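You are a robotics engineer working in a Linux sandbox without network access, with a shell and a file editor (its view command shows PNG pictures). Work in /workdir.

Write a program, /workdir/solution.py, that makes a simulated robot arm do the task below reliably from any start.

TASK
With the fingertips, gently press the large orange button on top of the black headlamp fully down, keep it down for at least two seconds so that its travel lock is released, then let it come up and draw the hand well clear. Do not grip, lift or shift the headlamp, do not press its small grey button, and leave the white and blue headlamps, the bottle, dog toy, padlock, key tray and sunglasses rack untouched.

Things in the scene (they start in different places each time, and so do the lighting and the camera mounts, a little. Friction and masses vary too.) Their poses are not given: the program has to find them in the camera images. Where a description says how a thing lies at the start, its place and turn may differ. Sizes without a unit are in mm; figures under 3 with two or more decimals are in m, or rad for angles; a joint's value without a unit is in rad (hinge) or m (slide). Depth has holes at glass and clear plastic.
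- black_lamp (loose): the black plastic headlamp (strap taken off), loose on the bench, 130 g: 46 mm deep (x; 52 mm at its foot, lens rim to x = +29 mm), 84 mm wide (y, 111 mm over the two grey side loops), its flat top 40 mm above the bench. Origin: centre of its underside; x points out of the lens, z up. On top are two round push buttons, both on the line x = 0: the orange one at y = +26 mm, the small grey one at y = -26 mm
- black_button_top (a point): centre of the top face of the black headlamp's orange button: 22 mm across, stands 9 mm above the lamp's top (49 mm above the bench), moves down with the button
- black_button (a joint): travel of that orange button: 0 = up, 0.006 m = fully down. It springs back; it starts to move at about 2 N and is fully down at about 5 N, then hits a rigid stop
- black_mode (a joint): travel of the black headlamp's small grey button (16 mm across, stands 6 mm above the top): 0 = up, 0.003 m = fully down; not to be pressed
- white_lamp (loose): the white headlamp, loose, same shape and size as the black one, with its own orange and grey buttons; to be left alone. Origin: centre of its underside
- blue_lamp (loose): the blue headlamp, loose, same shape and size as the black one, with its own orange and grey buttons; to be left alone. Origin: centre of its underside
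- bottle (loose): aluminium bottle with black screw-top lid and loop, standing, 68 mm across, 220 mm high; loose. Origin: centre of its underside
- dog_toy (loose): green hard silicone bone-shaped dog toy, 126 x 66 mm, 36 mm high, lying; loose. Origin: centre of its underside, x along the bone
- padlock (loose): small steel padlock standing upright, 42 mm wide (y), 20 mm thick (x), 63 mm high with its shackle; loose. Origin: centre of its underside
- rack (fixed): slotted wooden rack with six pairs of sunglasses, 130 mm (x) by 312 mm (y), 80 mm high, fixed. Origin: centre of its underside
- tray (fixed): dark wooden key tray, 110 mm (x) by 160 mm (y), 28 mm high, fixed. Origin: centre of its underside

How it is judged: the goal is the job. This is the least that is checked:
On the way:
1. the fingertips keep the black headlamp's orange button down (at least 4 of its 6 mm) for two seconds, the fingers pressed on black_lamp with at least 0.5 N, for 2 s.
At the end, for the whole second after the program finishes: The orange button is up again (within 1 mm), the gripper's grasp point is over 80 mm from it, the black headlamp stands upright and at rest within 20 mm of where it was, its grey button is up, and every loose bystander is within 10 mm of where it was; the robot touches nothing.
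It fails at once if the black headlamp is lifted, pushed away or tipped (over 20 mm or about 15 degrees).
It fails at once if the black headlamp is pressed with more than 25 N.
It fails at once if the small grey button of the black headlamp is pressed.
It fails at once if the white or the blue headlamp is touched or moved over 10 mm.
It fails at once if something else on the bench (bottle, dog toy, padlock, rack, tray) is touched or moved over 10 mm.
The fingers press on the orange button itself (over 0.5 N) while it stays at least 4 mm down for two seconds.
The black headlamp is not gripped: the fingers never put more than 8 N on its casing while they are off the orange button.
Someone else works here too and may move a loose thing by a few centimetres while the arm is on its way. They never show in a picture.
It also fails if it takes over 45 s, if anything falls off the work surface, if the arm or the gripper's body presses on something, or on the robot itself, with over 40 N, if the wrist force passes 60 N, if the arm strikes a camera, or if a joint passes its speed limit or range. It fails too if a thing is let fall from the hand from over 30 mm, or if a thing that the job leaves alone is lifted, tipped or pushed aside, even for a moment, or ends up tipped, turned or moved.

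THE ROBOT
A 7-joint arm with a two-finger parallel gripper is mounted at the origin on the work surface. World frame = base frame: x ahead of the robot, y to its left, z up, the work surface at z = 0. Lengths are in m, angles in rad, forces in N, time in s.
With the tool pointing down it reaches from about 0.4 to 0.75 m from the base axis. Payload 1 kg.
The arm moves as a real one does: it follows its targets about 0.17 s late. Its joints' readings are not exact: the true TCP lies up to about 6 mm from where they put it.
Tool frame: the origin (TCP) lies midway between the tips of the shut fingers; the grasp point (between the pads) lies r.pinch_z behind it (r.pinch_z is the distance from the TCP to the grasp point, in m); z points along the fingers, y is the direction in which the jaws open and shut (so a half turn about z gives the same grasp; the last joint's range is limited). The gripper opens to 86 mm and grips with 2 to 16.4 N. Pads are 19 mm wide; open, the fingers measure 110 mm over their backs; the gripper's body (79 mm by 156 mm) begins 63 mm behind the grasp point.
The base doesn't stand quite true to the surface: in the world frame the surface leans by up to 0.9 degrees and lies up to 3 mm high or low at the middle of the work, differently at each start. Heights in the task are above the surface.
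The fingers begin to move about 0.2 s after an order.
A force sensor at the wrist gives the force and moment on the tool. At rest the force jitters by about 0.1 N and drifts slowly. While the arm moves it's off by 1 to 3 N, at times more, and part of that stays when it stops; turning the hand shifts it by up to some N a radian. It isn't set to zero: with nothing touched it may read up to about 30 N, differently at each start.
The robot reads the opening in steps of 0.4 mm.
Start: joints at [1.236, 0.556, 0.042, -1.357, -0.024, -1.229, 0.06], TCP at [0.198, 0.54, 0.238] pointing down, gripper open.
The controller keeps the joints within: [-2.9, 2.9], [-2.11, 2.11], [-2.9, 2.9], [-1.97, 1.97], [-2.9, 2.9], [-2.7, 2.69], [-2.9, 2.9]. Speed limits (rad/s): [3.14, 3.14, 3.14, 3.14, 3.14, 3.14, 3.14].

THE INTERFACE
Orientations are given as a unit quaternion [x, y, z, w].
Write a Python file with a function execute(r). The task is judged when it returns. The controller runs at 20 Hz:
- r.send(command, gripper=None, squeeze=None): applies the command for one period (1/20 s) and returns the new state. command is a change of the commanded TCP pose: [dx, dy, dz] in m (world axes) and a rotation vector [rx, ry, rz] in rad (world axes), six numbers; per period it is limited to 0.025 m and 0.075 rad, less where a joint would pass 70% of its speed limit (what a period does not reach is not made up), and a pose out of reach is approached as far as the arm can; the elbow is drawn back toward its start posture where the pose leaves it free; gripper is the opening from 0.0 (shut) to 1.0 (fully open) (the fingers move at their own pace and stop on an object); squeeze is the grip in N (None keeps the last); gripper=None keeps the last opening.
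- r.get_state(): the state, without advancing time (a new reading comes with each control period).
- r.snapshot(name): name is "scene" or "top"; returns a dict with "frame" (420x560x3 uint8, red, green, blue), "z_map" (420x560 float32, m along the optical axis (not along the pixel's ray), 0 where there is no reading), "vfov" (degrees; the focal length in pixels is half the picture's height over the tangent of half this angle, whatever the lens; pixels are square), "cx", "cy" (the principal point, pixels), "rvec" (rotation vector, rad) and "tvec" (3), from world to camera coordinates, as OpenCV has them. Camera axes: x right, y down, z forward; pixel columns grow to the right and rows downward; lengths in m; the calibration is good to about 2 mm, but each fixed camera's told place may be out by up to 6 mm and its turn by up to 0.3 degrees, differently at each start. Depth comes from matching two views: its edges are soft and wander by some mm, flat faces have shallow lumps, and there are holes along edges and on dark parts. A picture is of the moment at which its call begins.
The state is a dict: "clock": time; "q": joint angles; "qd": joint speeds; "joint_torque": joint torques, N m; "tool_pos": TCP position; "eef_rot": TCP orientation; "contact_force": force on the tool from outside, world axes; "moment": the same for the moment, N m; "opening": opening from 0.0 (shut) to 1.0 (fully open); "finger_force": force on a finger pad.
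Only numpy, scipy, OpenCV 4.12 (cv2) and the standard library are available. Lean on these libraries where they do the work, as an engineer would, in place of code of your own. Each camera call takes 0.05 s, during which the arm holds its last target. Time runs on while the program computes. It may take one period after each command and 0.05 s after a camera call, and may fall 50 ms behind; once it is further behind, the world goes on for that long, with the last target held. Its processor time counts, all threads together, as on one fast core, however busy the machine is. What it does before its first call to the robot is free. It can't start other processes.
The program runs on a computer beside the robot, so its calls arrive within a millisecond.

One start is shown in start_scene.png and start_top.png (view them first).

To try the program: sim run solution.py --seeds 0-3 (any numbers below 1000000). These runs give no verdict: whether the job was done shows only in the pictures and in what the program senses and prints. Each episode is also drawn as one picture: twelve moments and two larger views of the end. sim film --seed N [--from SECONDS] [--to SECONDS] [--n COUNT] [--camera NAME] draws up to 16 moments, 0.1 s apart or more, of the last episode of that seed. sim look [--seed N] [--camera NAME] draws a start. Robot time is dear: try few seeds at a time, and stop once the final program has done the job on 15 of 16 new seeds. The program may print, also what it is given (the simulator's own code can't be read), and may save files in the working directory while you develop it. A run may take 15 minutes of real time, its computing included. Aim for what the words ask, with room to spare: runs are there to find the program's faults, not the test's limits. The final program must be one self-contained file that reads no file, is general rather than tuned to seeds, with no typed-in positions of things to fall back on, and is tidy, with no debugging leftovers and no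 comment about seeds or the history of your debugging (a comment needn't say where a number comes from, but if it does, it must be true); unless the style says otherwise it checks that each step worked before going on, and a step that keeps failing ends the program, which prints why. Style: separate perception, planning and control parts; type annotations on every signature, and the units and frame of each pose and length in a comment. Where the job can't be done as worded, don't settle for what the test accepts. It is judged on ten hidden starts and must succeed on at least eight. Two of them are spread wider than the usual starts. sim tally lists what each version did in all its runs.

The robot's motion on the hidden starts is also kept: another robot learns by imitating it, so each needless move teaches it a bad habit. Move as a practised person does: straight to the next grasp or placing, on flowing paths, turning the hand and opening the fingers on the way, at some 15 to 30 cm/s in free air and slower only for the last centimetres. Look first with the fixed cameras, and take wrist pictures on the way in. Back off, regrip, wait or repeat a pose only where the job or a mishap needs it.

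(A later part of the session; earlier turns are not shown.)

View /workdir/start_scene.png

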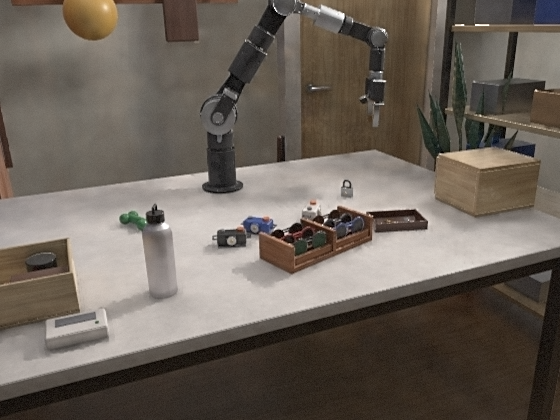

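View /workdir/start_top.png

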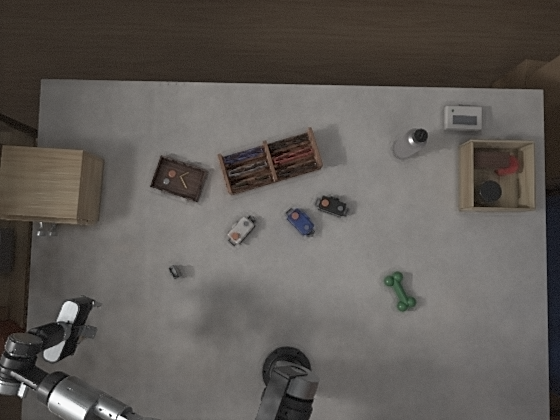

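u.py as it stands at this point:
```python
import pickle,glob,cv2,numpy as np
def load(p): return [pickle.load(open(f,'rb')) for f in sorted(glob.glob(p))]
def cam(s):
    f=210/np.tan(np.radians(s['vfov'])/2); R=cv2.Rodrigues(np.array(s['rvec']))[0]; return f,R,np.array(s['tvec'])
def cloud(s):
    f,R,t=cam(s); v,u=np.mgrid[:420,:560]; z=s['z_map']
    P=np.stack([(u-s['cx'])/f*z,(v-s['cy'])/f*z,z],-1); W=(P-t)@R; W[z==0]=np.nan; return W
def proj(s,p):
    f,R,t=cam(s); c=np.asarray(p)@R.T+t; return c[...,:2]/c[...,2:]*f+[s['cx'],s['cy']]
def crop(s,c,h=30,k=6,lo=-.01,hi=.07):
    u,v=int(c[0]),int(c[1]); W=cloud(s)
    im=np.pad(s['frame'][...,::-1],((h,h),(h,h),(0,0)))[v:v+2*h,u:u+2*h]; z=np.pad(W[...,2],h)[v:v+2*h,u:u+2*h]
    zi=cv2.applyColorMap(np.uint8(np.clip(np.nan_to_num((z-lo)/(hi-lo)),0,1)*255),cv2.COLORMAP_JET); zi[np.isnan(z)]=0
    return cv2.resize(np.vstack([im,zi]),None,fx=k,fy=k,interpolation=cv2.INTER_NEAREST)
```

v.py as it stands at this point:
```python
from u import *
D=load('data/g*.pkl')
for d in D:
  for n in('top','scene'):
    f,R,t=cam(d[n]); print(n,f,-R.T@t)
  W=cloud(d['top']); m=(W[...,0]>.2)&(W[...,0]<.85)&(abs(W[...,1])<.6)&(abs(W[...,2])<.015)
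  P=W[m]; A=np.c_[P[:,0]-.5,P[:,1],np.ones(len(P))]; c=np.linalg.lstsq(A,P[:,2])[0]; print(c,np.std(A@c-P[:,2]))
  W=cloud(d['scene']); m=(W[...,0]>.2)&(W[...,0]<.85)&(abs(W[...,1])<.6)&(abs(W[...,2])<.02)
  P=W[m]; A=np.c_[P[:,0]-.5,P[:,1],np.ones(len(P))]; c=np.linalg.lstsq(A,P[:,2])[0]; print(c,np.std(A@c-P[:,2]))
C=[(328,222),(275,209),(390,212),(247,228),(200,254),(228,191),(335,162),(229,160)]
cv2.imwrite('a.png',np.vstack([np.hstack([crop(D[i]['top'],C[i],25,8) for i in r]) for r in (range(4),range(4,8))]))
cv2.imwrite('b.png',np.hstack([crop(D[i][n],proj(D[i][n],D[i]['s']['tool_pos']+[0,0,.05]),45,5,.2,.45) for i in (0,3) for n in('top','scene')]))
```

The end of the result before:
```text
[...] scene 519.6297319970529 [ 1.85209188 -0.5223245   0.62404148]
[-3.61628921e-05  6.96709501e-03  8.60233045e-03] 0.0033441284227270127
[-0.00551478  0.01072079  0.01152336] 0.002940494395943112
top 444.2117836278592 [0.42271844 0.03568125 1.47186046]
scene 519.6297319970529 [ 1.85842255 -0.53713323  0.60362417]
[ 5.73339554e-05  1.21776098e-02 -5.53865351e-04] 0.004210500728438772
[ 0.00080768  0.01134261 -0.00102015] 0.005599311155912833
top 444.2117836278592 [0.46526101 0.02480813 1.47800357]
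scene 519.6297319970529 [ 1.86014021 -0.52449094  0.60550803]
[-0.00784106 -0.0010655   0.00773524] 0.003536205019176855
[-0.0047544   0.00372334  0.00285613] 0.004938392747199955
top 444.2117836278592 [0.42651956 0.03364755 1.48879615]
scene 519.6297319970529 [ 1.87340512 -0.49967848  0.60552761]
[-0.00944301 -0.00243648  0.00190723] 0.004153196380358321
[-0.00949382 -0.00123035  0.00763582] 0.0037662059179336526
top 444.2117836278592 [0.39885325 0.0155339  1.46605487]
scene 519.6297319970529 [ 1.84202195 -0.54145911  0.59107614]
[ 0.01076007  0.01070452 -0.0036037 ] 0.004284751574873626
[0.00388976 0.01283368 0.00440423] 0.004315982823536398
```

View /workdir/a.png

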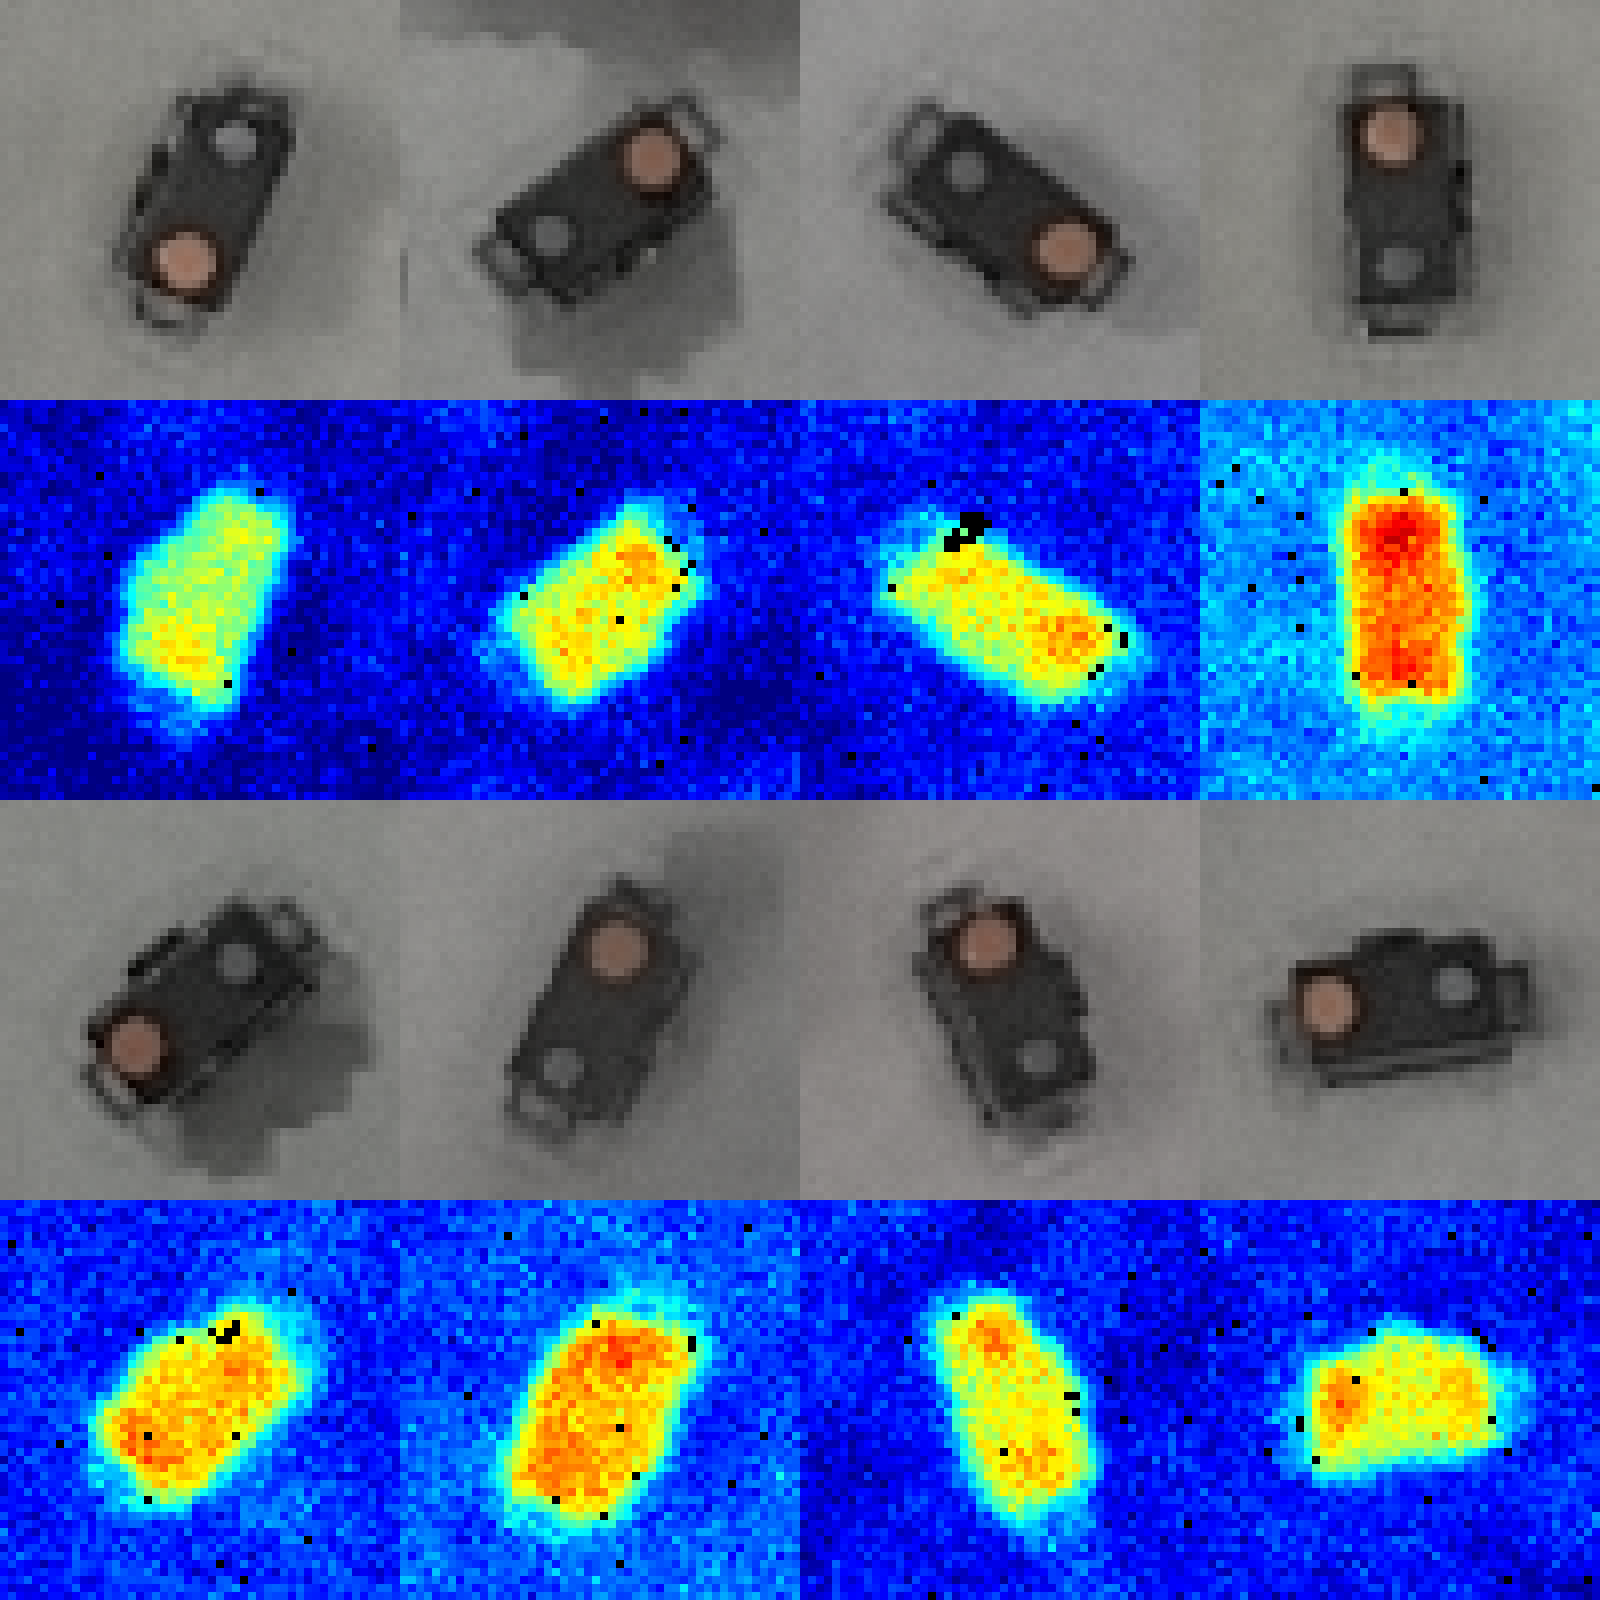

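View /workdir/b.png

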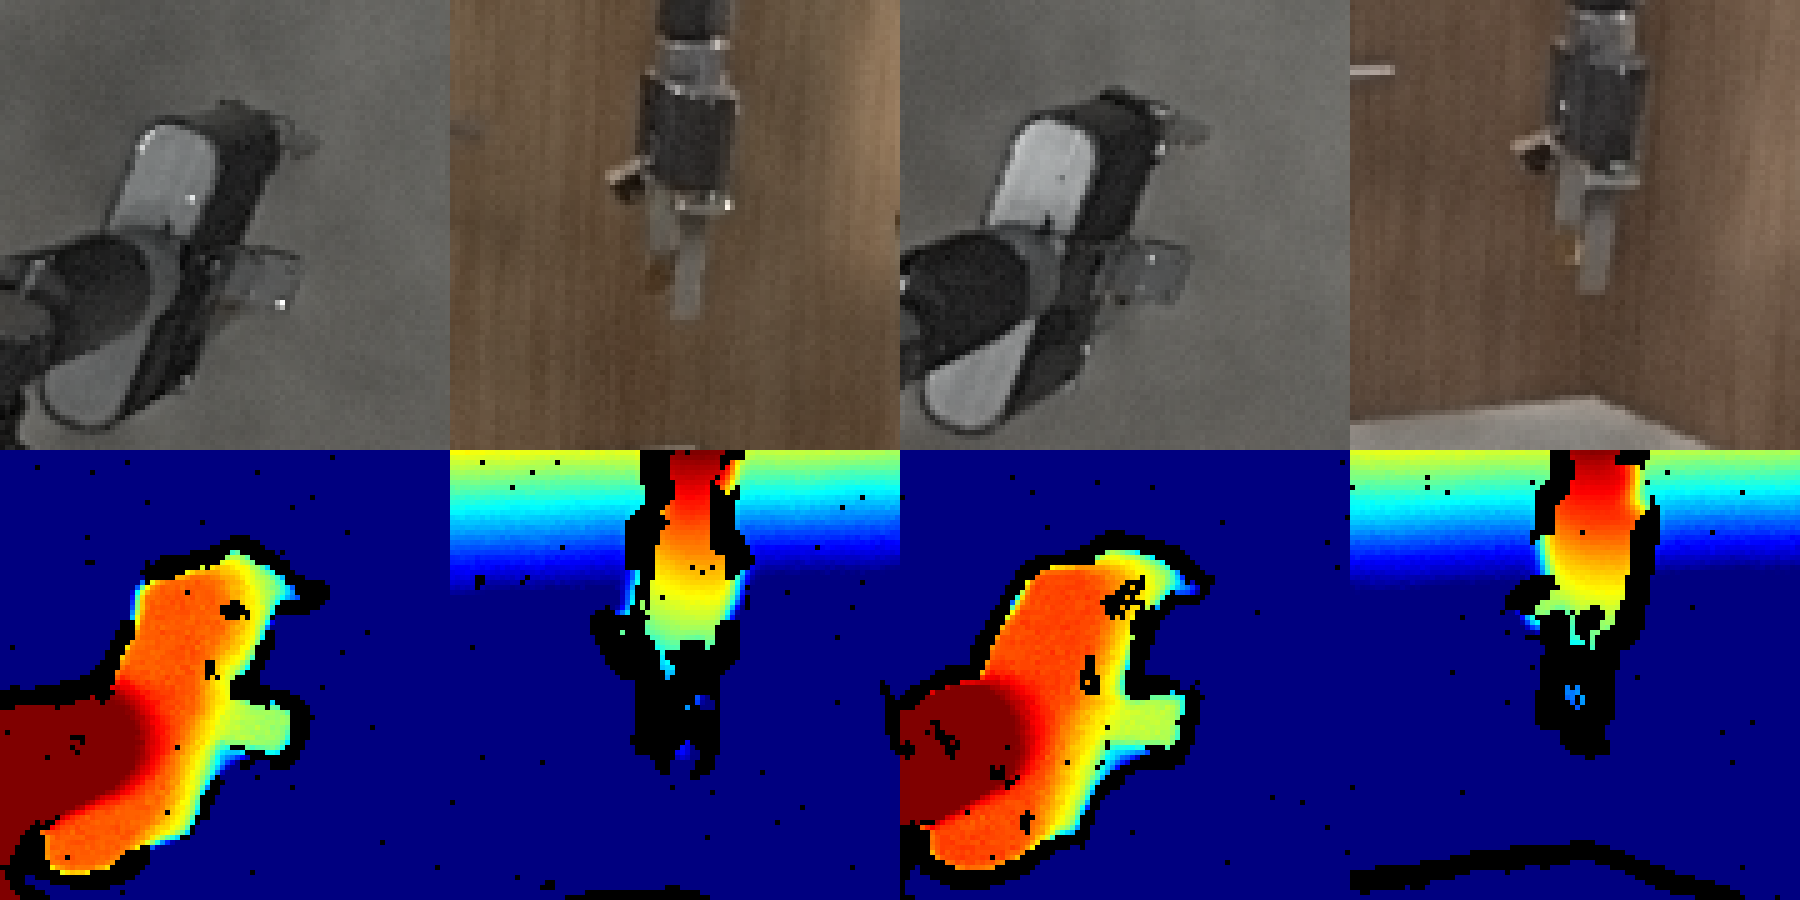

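```bash
cd /workdir; cat > per.py <<'E'
from dataclasses import dataclass
import cv2, numpy as np
from scipy.spatial.transform import Rotation
Array=np.ndarray
class View:
    def __init__(s,shot):
        s.rgb=shot['frame']; s.depth=shot['z_map']; s.f=s.rgb.shape[0]/2/np.tan(np.radians(shot['vfov'])/2)
        s.c=np.array([shot['cx'],shot['cy']]); s.R=cv2.Rodrigues(np.asarray(shot['rvec'],float))[0]; s.t=np.asarray(shot['tvec'],float); s.eye=-s.R.T@s.t
    def project(s,p):
        c=p@s.R.T+s.t; return c[...,:2]/c[...,2:]*s.f+s.c
    def rays(s,px):
        n=(px-s.c)/s.f; return np.concatenate([n,np.ones_like(n[...,:1])],-1)@s.R
    def at_height(s,px,z):
        d=s.rays(px); return s.eye+d*((z-s.eye[2])/d[...,2])[...,None]
    def sample(s,im,p,interp=cv2.INTER_LINEAR):
        px=s.project(p).astype(np.float32); return cv2.remap(im,px,None,interp,borderMode=cv2.BORDER_REPLICATE)
    def cloud(s,step=1):
        v,u=np.mgrid[:420:step,:560:step]; z=s.depth[::step,::step]
        return s.eye+s.rays(np.stack([u,v],-1))*np.where(z>0,z,np.nan)[...,None]
def bench(v):
    P=v.cloud(4).reshape(-1,3); P=P[(P[:,0]>.15)&(P[:,0]<.85)&(abs(P[:,1])<.6)&(abs(P[:,2])<.03)]
    A=np.c_[P[:,:2],np.ones(len(P))]; k=np.ones(len(P),bool)
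    for tol in(.012,.008,.008):
        c=np.linalg.lstsq(A[k],P[k,2])[0]; k=abs(A@c-P[:,2])<tol
    return c
def cands(v,pl):
    f=cv2.GaussianBlur(v.rgb.astype(np.float32),(0,0),1); red=(f[...,0]-f[...,1]*.5-f[...,2]*.5)/(f.mean(-1)+20)
    W=v.cloud(); H=W[...,2]-W[...,0]*pl[0]-W[...,1]*pl[1]-pl[2]
    m=(red>.13)&(H>.03)&(H<.065)
    n,l,st,ce=cv2.connectedComponentsWithStats(m.astype(np.uint8))
    out=[]
    yaws=np.radians(np.arange(0,360,5))
    gx,gy=np.meshgrid(np.arange(-.04,.0401,.004),np.arange(-.088,.0361,.004)); gx=gx.ravel();gy=gy.ravel()
    d=np.maximum(abs(gx)-.023,abs(gy+.026)-.042)
    ins=d<-.003; outs=d>.009
    for i in range(1,n):
        if not 15<st[i,4]<130: continue
        p=v.at_height(ce[i],np.array(.049)); z=pl@[p[0],p[1],1]; p=v.at_height(ce[i],np.array(z+.049))
        c,s=np.cos(yaws)[:,None],np.sin(yaws)[:,None]
        G=np.stack([p[0]+c*gx-s*gy,p[1]+s*gx+c*gy,np.full((len(yaws),len(gx)),z+.04)],-1)
        h=v.sample(H.astype(np.float32),G,cv2.INTER_NEAREST)
        sc=(abs(h[:,ins]-.04)<.013).mean(1)+(h[:,outs]<.02).mean(1)-1
        k=sc.argmax()
        body=ins&(np.hypot(gx,gy)>.016)&(np.hypot(gx,gy+.052)>.01)
        col=v.sample(f,G[k:k+1])[0]
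        out.append((sc[k],p,yaws[k],np.median(col[body],0),np.median(col[outs],0),st[i,4],red[int(ce[i,1]+.5),int(ce[i,0]+.5)]))
    return out
if __name__=='__main__':
    from u import load
    np.set_printoptions(precision=3,suppress=True)
    for d in load('data/g*.pkl'):
        v=View(d['top']); pl=bench(v); print()
        for c in cands(v,pl): print(*[np.round(x,3) for x in c])
E
python per.py
cat > ex.py <<'E'
import pickle,os,time
exec(open('/workdir/per.py').read().split("if __name__")[0])
def execute(r):
    L=[];S=[]
    def snap(n):
        s=r.get_state(); S.append((n,s,r.snapshot(n))); return S[-1][2]
    s=r.get_state(); cmd=s['tool_pos'].copy(); Rc=Rotation.from_quat(s['eef_rot'])
    v=View(snap('top')); pl=bench(v)
    C=[c for c in cands(v,pl) if c[0]>.6]; b=min(C,key=lambda c:c[3].max())[1]; print(b,r.get_state()['clock'])
    def go(p,yaw):
        nonlocal cmd,Rc
        R=Rotation.from_euler('xz',[np.pi,yaw]); s=r.send(np.r_[p-cmd,(R*Rc.inv()).as_rotvec()],gripper=0.); cmd=p.copy();Rc=R; L.append((cmd.copy(),s)); return s
    a0=np.arctan2(cmd[1],cmd[0]);r0=np.hypot(*cmd[:2]);z0=cmd[2];a1=np.arctan2(b[1],b[0]);r1=np.hypot(*b[:2])
    N=int(abs(a1-a0)*.55/.008)+10
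    for i in range(1,N+1):
        u=(1-np.cos(np.pi*i/N))/2; a=a0+(a1-a0)*u; rr=r0+(r1-r0)*u
        go(np.array([rr*np.cos(a),rr*np.sin(a),z0+(b[2]+.07-z0)*u]),a)
        if i%8==0: snap('top')
    for i in range(10): go(cmd+[0,0,-.004],a1)
    for i in range(15): s=go(cmd,a1)
    snap('top');snap('scene')
    f0=s['contact_force'][2]
    for i in range(150):
        s=go(cmd+[0,0,-.0005],a1)
        if s['contact_force'][2]-f0>9: break
    for i in range(40): go(cmd,a1)
    snap('top');snap('scene')
    for i in range(30): go(cmd+[0,0,.0005],a1)
    for i in range(20): go(cmd+[0,0,.005],a1)
    pickle.dump((L,S,b),open(f'data/e{len(os.listdir("data")):03d}_{time.time_ns()%100000}.pkl','wb'))
E
```

```text

0.07 [0.735 0.315 0.048] 4.974 [61.166 51.816 45.252] [108.656 107.397 102.667] 22 0.141
-0.183 [ 0.589 -0.61   0.045] 3.665 [142.611 129.175 108.875] [119.242 114.427 102.551] 101 0.115
0.927 [0.53  0.19  0.045] 5.76 [132.722 132.84  127.805] [115.382 115.216 110.885] 44 0.3
0.92 [ 0.435 -0.087  0.043] 1.222 [52.859 52.078 50.645] [123.062 122.747 118.297] 75 0.32
0.932 [ 0.432 -0.243  0.043] 0.175 [60.205 68.221 94.498] [128.557 128.598 125.548] 26 0.268

0.038 [0.763 0.216 0.044] 0.175 [47.481 44.019 50.064] [128.064 121.133 117.887] 68 0.281
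0.132 [ 0.653 -0.01   0.045] 6.021 [41.425 29.813 25.374] [69.922 61.052 58.37 ] 29 0.166
-0.206 [ 0.588 -0.584  0.043] 3.84 [113.37  106.04   89.086] [101.051  97.836  85.065] 67 0.183
0.876 [0.528 0.054 0.047] 3.84 [46.151 45.794 44.544] [117.069 117.208 115.225] 66 0.296
0.94 [0.532 0.243 0.047] 6.021 [131.3   133.14  126.308] [131.521 131.672 128.945] 46 0.325
0.965 [ 0.493 -0.155  0.046] 6.021 [51.047 61.891 90.976] [124.372 125.659 124.756] 20 0.251

-0.211 [ 0.592 -0.601  0.046] 3.142 [136.223 121.119 105.171] [124.896 116.001 100.172] 73 0.15
-0.233 [ 0.597 -0.674  0.045] 4.538 [95.147 82.977 67.774] [110.663  99.704  83.919] 35 0.106
0.918 [0.516 0.078 0.053] 5.672 [129.651 127.688 126.296] [119.065 118.591 117.991] 41 0.301
0.911 [ 0.497 -0.342  0.048] 2.531 [44.094 42.612 42.001] [123.186 122.892 122.182] 84 0.326
0.876 [0.464 0.243 0.055] 6.021 [49.802 55.957 80.523] [109.815 109.567 110.511] 22 0.246

-0.411 [ 0.723 -0.65   0.052] 2.007 [96.122 85.572 70.856] [99.441 87.422 73.672] 16 0.195
-0.363 [ 0.614 -0.661  0.052] 4.363 [48.747 48.372 47.708] [96.791 81.935 68.769] 33 0.087
-0.201 [ 0.545 -0.655  0.052] 1.134 [76.787 69.589 60.119] [114.966 103.125  84.744] 28 0.154
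0.936 [ 0.541 -0.207  0.057] 5.236 [ 63.795  73.234 105.883] [126.346 125.944 122.445] 24 0.254
0.919 [0.484 0.149 0.06 ] 4.712 [50.375 49.903 48.386] [124.101 123.576 119.02 ] 83 0.305
0.875 [ 0.477 -0.02   0.058] 0.436 [146.382 144.081 140.991] [122.725 122.366 117.892] 47 0.324

0.196 [0.704 0.101 0.049] 0.785 [41.285 32.407 28.052] [71.902 67.971 63.652] 32 0.145
-0.249 [ 0.566 -0.595  0.041] 3.665 [79.337 71.76  62.323] [81.681 78.867 71.203] 16 0.177
0.879 [ 0.561 -0.172  0.046] 5.498 [119.431 119.4   117.728] [113.831 115.08  112.335] 39 0.338
-0.2 [ 0.541 -0.659  0.04 ] 1.396 [37.407 36.176 35.486] [70.052 66.899 57.258] 20 0.181
0.971 [0.503 0.049 0.049] 5.76 [49.684 58.731 85.326] [121.357 122.641 121.323] 18 0.255
0.936 [0.35  0.324 0.052] 0.611 [41.233 41.252 40.556] [118.393 119.412 116.307] 65 0.329

-0.325 [ 0.664 -0.609  0.056] 3.316 [92.275 82.038 70.093] [87.378 79.275 67.98 ] 22 0.134
-0.252 [ 0.623 -0.593  0.057] 3.665 [92.978 83.362 71.672] [93.31  83.088 71.532] 24 0.159
0.966 [0.595 0.198 0.056] 4.276 [51.57  50.611 49.686] [110.338 109.575 107.902] 64 0.257
0.937 [0.573 0.021 0.056] 0.524 [53.217 57.253 74.389] [104.499 104.511 104.218] 17 0.216
0.962 [ 0.55  -0.18   0.057] 6.021 [111.31  110.218 108.214] [110.881 110.767 109.704] 36 0.262
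-0.131 [ 0.547 -0.6    0.057] 2.967 [91.934 82.634 72.7  ] [98.174 97.124 95.409] 17 0.144

0.957 [ 0.698 -0.112  0.049] 5.149 [48.212 46.878 46.109] [120.321 117.512 116.051] 87 0.332
-0.232 [ 0.574 -0.601  0.051] 3.578 [142.245 128.756 108.081] [124.046 117.725 105.092] 52 0.146
0.89 [0.573 0.254 0.049] 6.196 [52.984 61.468 85.063] [107.929 105.433 105.169] 27 0.271
0.951 [0.503 0.03  0.051] 5.847 [131.164 128.947 126.88 ] [122.089 119.061 117.68 ] 41 0.329

-0.051 [0.743 0.024 0.048] 4.189 [56.193 46.198 39.408] [61.118 54.076 50.04 ] 61 0.18
-0.416 [ 0.722 -0.637  0.04 ] 2.356 [84.794 71.881 60.017] [90.031 84.892 81.784] 25 0.226
0.906 [0.663 0.259 0.05 ] 0.087 [45.042 44.433 44.026] [120.613 120.247 117.609] 61 0.275
0.927 [ 0.55  -0.181  0.043] 6.021 [ 57.631  67.292 100.115] [128.792 128.921 127.981] 20 0.252
-0.12 [0.52  0.614 0.053] 0.262 [79.339 68.197 56.527] [97.449 93.472 89.802] 16 0.165
-0.36 [0.501 0.766 0.054] 5.672 [81.259 76.74  72.762] [90.003 81.567 77.623] 22 0.169
0.916 [0.477 0.031 0.045] 0.175 [141.499 139.775 138.912] [130.973 130.636 128.341] 38 0.303
```

```bash
cd /workdir; sim run ex.py --seeds 0-3; ls pics data
```

```text
seed 0: ran (16.6 s)
  peaks (forces smoothed over 0.04 s; joint_speed as a share of its limit): {'wrist_N': 19.69, 'joint_speed': 0.11}
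  printed:
    [0.48375554 0.14871383 0.05998615] 0.05
seed 1: ran (15.8 s)
  peaks (forces smoothed over 0.04 s; joint_speed as a share of its limit): {'wrist_N': 18.08, 'joint_speed': 0.11}
  printed:
    [0.52831179 0.05381892 0.04654687] 0.05
seed 2: ran (19.1 s)
  peaks (forces smoothed over 0.04 s; joint_speed as a share of its limit): {'wrist_N': 17.39, 'joint_speed': 0.13}
  printed:
    [ 0.49703463 -0.34150606  0.04834611] 0.05
seed 3: ran (17.2 s)
  peaks (forces smoothed over 0.04 s; joint_speed as a share of its limit): {'wrist_N': 17.52, 'joint_speed': 0.11}
  printed:
    [ 0.43457812 -0.08661631  0.04336598] 0.05
seed 0 drawn, picture: /workdir/pics/film_12_0.png
seed 1 drawn, picture: /workdir/pics/film_12_1.png
seed 2 drawn, picture: /workdir/pics/film_12_2.png
seed 3 drawn, picture: /workdir/pics/film_12_3.png
4 run
data:
e008_59705.pkl
e009_57907.pkl
e010_48746.pkl
e011_90836.pkl
g0_9198.pkl
g1_66235.pkl
g2_98085.pkl
g3_48986.pkl
g4_79288.pkl
g5_97217.pkl
g6_13722.pkl
g7_16.pkl

pics:
film_12_0.png
film_12_1.png
film_12_2.png
film_12_3.png
```

```bash
cd /workdir; cat > v.py <<'E'
from u import *
from per import *
np.set_printoptions(precision=4,suppress=True,linewidth=150)
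E=load('data/e*.pkl')
try:
    import matplotlib; matplotlib.use('Agg'); import matplotlib.pyplot as plt
    fig,ax=plt.subplots(4,3,figsize=(18,14))
    for i,(L,S,b) in enumerate(E):
        t=[s['clock'] for c,s in L]; F=np.array([s['contact_force'] for c,s in L]); P=np.array([s['tool_pos'] for c,s in L]); C=np.array([c for c,s in L])
        ax[i,0].plot(t,F-F[0]); ax[i,0].grid(); ax[i,1].plot(t,(P-C)*1e3); ax[i,1].set_ylim(-10,10);ax[i,1].grid(); ax[i,2].plot((P[:,2]-b[2])*1e3,F[:,2]-F[0,2],'.-'); ax[i,2].plot((C[:,2]-b[2])*1e3,F[:,2]-F[0,2],'.-'); ax[i,2].set_xlim(-25,35);ax[i,2].grid()
    plt.tight_layout();plt.savefig('a.png',dpi=90)
except ImportError: print('nompl')
rows=[]
for L,S,b in E:
    print(b)
    for n,s,sh in S:
        if n=='top':
            v=View(sh); print(s['clock'],s['tool_pos'],[c[1] for c in cands(v,bench(v)) if c[0]>.6])
    rows.append(np.hstack([crop(sh,proj(sh,b+[0,0,.04]),50,4,0,.3)[:400] for n,s,sh in S[-5:]]))
cv2.imwrite('b.png',np.vstack(rows))
E
python v.py
```

View /workdir/b.png

View /workdir/pics/film_12_2.png

```text
nompl
[0.5283 0.0538 0.0465]
0.0 [0.1967 0.5403 0.2382] [array([0.5283, 0.0538, 0.0465]), array([0.5323, 0.2428, 0.0474]), array([ 0.4931, -0.1552,  0.0461])]
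0.45 [0.1998 0.54   0.2384] [array([0.5302, 0.0536, 0.0463]), array([0.5323, 0.2426, 0.0471]), array([ 0.4931, -0.1552,  0.0459])]
0.9 [0.2303 0.5252 0.2351] [array([0.5291, 0.0523, 0.0462]), array([0.5323, 0.2429, 0.0469]), array([ 0.4931, -0.1553,  0.0458])]
1.35 [0.2756 0.4981 0.2222] [array([0.5292, 0.0528, 0.0461]), array([0.5319, 0.2425, 0.047 ]), array([ 0.4931, -0.1553,  0.0457])]
1.8 [0.3332 0.4557 0.2082] [array([0.5292, 0.0532, 0.0463]), array([0.5322, 0.2426, 0.047 ]), array([ 0.4931, -0.1552,  0.0459])]
2.25 [0.3931 0.3973 0.192 ] [array([0.5303, 0.0533, 0.0463]), array([0.5323, 0.2429, 0.0471]), array([ 0.4931, -0.1552,  0.0458])]
2.7 [0.4462 0.3268 0.1747] [array([0.5301, 0.0532, 0.0462]), array([0.5322, 0.2426, 0.0471]), array([ 0.4928, -0.1555,  0.0458])]
3.15 [0.4865 0.2503 0.1576] [array([0.5296, 0.0518, 0.0463]), array([ 0.4931, -0.1552,  0.0459])]
3.6 [0.512  0.176  0.1421] [array([0.5288, 0.0534, 0.0463]), array([ 0.4931, -0.1553,  0.0458])]
4.05 [0.5245 0.115  0.1295] [array([ 0.493 , -0.1556,  0.046 ])]
4.5 [0.5288 0.0725 0.1212] [array([ 0.4931, -0.1552,  0.046 ])]
6.15 [0.5292 0.0532 0.0752] [array([ 0.4931, -0.1552,  0.0459])]
11.9 [0.5313 0.0531 0.0427] [array([ 0.4931, -0.1553,  0.0458])]
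[0.4838 0.1487 0.06  ]
0.0 [0.1964 0.5393 0.2316] [array([ 0.5415, -0.2067,  0.0566]), array([0.4838, 0.1487, 0.06  ]), array([ 0.4768, -0.0197,  0.0584])]
0.45 [0.2014 0.5387 0.2361] [array([ 0.5415, -0.2067,  0.0566]), array([0.4824, 0.1484, 0.06  ]), array([ 0.4765, -0.0199,  0.0584])]
0.9 [0.2337 0.5199 0.2309] [array([ 0.5418, -0.2067,  0.0565]), array([0.4822, 0.1491, 0.0599]), array([ 0.4763, -0.0196,  0.0583])]
1.35 [0.2832 0.4861 0.2207] [array([ 0.5415, -0.2067,  0.0565]), array([0.4822, 0.1482, 0.06  ]), array([ 0.4769, -0.0199,  0.0584])]
1.8 [0.3412 0.4345 0.2047] [array([ 0.5415, -0.2067,  0.0565]), array([0.4829, 0.1487, 0.0602]), array([ 0.4762, -0.0189,  0.0585])]
2.25 [0.3959 0.3689 0.1869] [array([ 0.5417, -0.2064,  0.0566]), array([0.4831, 0.1486, 0.0602]), array([ 0.4773, -0.0198,  0.0585])]
2.7 [0.4386 0.2974 0.1699] [array([ 0.542 , -0.2062,  0.0566]), array([0.4833, 0.1489, 0.06  ]), array([ 0.4769, -0.0196,  0.0584])]
3.15 [0.4658 0.2309 0.1549] [array([ 0.5418, -0.206 ,  0.0566]), array([0.4817, 0.1486, 0.0601]), array([ 0.4762, -0.0189,  0.0585])]
3.6 [0.4796 0.1806 0.1438] [array([ 0.5419, -0.2062,  0.0566]), array([ 0.4766, -0.0189,  0.0584])]
4.05 [0.4849 0.1521 0.138 ] [array([ 0.5415, -0.2066,  0.0565]), array([ 0.4767, -0.0191,  0.0584])]
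5.4 [0.4852 0.149  0.096 ] [array([ 0.5418, -0.2059,  0.0566]), array([ 0.477 , -0.0203,  0.0585])]
12.7 [0.4857 0.1492 0.0472] [array([ 0.5419, -0.2062,  0.0566]), array([ 0.4771, -0.0197,  0.0585])]
[ 0.4346 -0.0866  0.0434]
0.0 [0.1962 0.5367 0.2355] [array([0.5302, 0.1898, 0.0453]), array([ 0.4346, -0.0866,  0.0434]), array([ 0.4316, -0.2434,  0.043 ])]
0.45 [0.1998 0.538  0.2374] [array([0.5298, 0.1897, 0.045 ]), array([ 0.4341, -0.0862,  0.0433]), array([ 0.4314, -0.2431,  0.043 ])]
0.9 [0.2236 0.5248 0.2341] [array([0.5303, 0.1898, 0.0451]), array([ 0.4342, -0.0861,  0.0434]), array([ 0.4316, -0.2433,  0.0432])]
1.35 [0.2609 0.4992 0.2273] [array([0.5302, 0.1898, 0.0452]), array([ 0.4328, -0.0857,  0.0433]), array([ 0.4314, -0.243 ,  0.0431])]
1.8 [0.3086 0.4593 0.2178] [array([0.53  , 0.1896, 0.0451]), array([ 0.4328, -0.0853,  0.0432]), array([ 0.4314, -0.2431,  0.043 ])]
2.25 [0.3595 0.4041 0.2061] [array([0.5305, 0.1898, 0.0453]), array([ 0.433 , -0.0861,  0.0434]), array([ 0.4316, -0.2433,  0.0432])]
2.7 [0.4062 0.3354 0.1928] [array([0.5302, 0.1898, 0.0454]), array([ 0.4333, -0.0861,  0.0436]), array([ 0.431 , -0.2429,  0.0433])]
3.15 [0.4421 0.258  0.1785] [array([0.5296, 0.1896, 0.0451]), array([ 0.4329, -0.0863,  0.0433]), array([ 0.4313, -0.243 ,  0.0431])]
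3.6 [0.464  0.1775 0.1648] [array([ 0.433 , -0.086 ,  0.0433]), array([ 0.4312, -0.2433,  0.043 ])]
4.05 [0.472  0.1001 0.1527] [array([ 0.4336, -0.0856,  0.0435]), array([ 0.4317, -0.243 ,  0.0432])]
4.5 [0.4679 0.0326 0.1394] [array([ 0.4332, -0.086 ,  0.0435]), array([ 0.4312, -0.2433,  0.0432])]
4.95 [ 0.4576 -0.0206  0.1289] [array([0.5306, 0.1904, 0.0452]), array([ 0.4315, -0.2435,  0.0432])]
5.4 [ 0.4465 -0.0577  0.1216] [array([0.5296, 0.1903, 0.0453]), array([ 0.4315, -0.2435,  0.0434])]
5.85 [ 0.4387 -0.0783  0.1174] [array([0.5303, 0.1904, 0.0455]), array([ 0.4314, -0.2439,  0.0432])]
7.3 [ 0.4365 -0.0836  0.0764] [array([0.5301, 0.1898, 0.0453]), array([ 0.4316, -0.2432,  0.0432])]
13.3 [ 0.4367 -0.0836  0.0396] [array([0.5302, 0.1897, 0.0454]), array([ 0.4312, -0.2427,  0.0431])]
[ 0.497  -0.3415  0.0483]
0.0 [0.197  0.5402 0.2382] [array([0.5157, 0.0783, 0.0531]), array([ 0.497 , -0.3415,  0.0483]), array([0.4644, 0.2431, 0.0546])]
0.45 [0.198  0.5399 0.2383] [array([0.5153, 0.0781, 0.0533]), array([ 0.4972, -0.3415,  0.0482]), array([0.465 , 0.2424, 0.0549])]
0.9 [0.2217 0.5319 0.239 ] [array([0.5156, 0.078 , 0.0532]), array([ 0.498 , -0.3396,  0.0485]), array([0.465 , 0.2424, 0.0547])]
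1.35 [0.2555 0.5173 0.2317] [array([0.5153, 0.0782, 0.0532]), array([ 0.4976, -0.3414,  0.0484]), array([0.4653, 0.2428, 0.0548])]
1.8 [0.303  0.4926 0.2254] [array([0.5153, 0.0782, 0.0532]), array([ 0.4972, -0.3411,  0.0487]), array([0.4656, 0.2428, 0.0547])]
2.25 [0.3598 0.4553 0.2177] [array([0.5153, 0.0782, 0.0533]), array([ 0.4972, -0.3408,  0.0487]), array([0.465 , 0.2424, 0.0547])]
2.7 [0.4205 0.4031 0.2086] [array([0.5156, 0.078 , 0.0533]), array([ 0.4975, -0.3412,  0.0484]), array([0.465 , 0.2424, 0.0549])]
3.15 [0.4788 0.3365 0.1985] [array([0.5156, 0.078 , 0.0533]), array([ 0.4959, -0.3405,  0.0484]), array([0.4649, 0.2416, 0.0548])]
3.6 [0.5295 0.2555 0.1878] [array([0.5158, 0.0786, 0.0531]), array([ 0.4969, -0.3407,  0.0484]), array([0.4647, 0.243 , 0.0546])]
4.05 [0.5672 0.1638 0.1764] [array([0.5153, 0.0782, 0.0532]), array([ 0.4961, -0.3405,  0.0484])]
4.5 [0.5894 0.0672 0.1654] [array([ 0.4976, -0.3404,  0.0484])]
4.95 [ 0.5954 -0.0281  0.1549] [array([ 0.4969, -0.3399,  0.0488]), array([0.4653, 0.2428, 0.055 ])]
5.4 [ 0.5874 -0.1161  0.1454] [array([0.5155, 0.0783, 0.0533]), array([ 0.4968, -0.3412,  0.0486]), array([0.4654, 0.2424, 0.0548])]
5.85 [ 0.5691 -0.1943  0.1374] [array([0.5154, 0.0779, 0.0533]), array([ 0.4974, -0.341 ,  0.0484]), array([0.465 , 0.2424, 0.0548])]
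6.3 [ 0.5446 -0.2571  0.1302] [array([0.5153, 0.0782, 0.0532]), array([0.4646, 0.2423, 0.0548])]
6.75 [ 0.5227 -0.3007  0.124 ] [array([0.5151, 0.078 , 0.0531]), array([0.4646, 0.2423, 0.0546])]
7.2 [ 0.5063 -0.329   0.1204] [array([0.5153, 0.0782, 0.0532]), array([0.4641, 0.2428, 0.0547])]
8.85 [ 0.4976 -0.3416  0.0765] [array([0.5151, 0.078 , 0.0531]), array([0.4644, 0.2425, 0.0546])]
15.2 [ 0.4991 -0.3429  0.039 ] [array([0.5153, 0.0781, 0.0533]), array([0.4644, 0.2425, 0.0547])]
```

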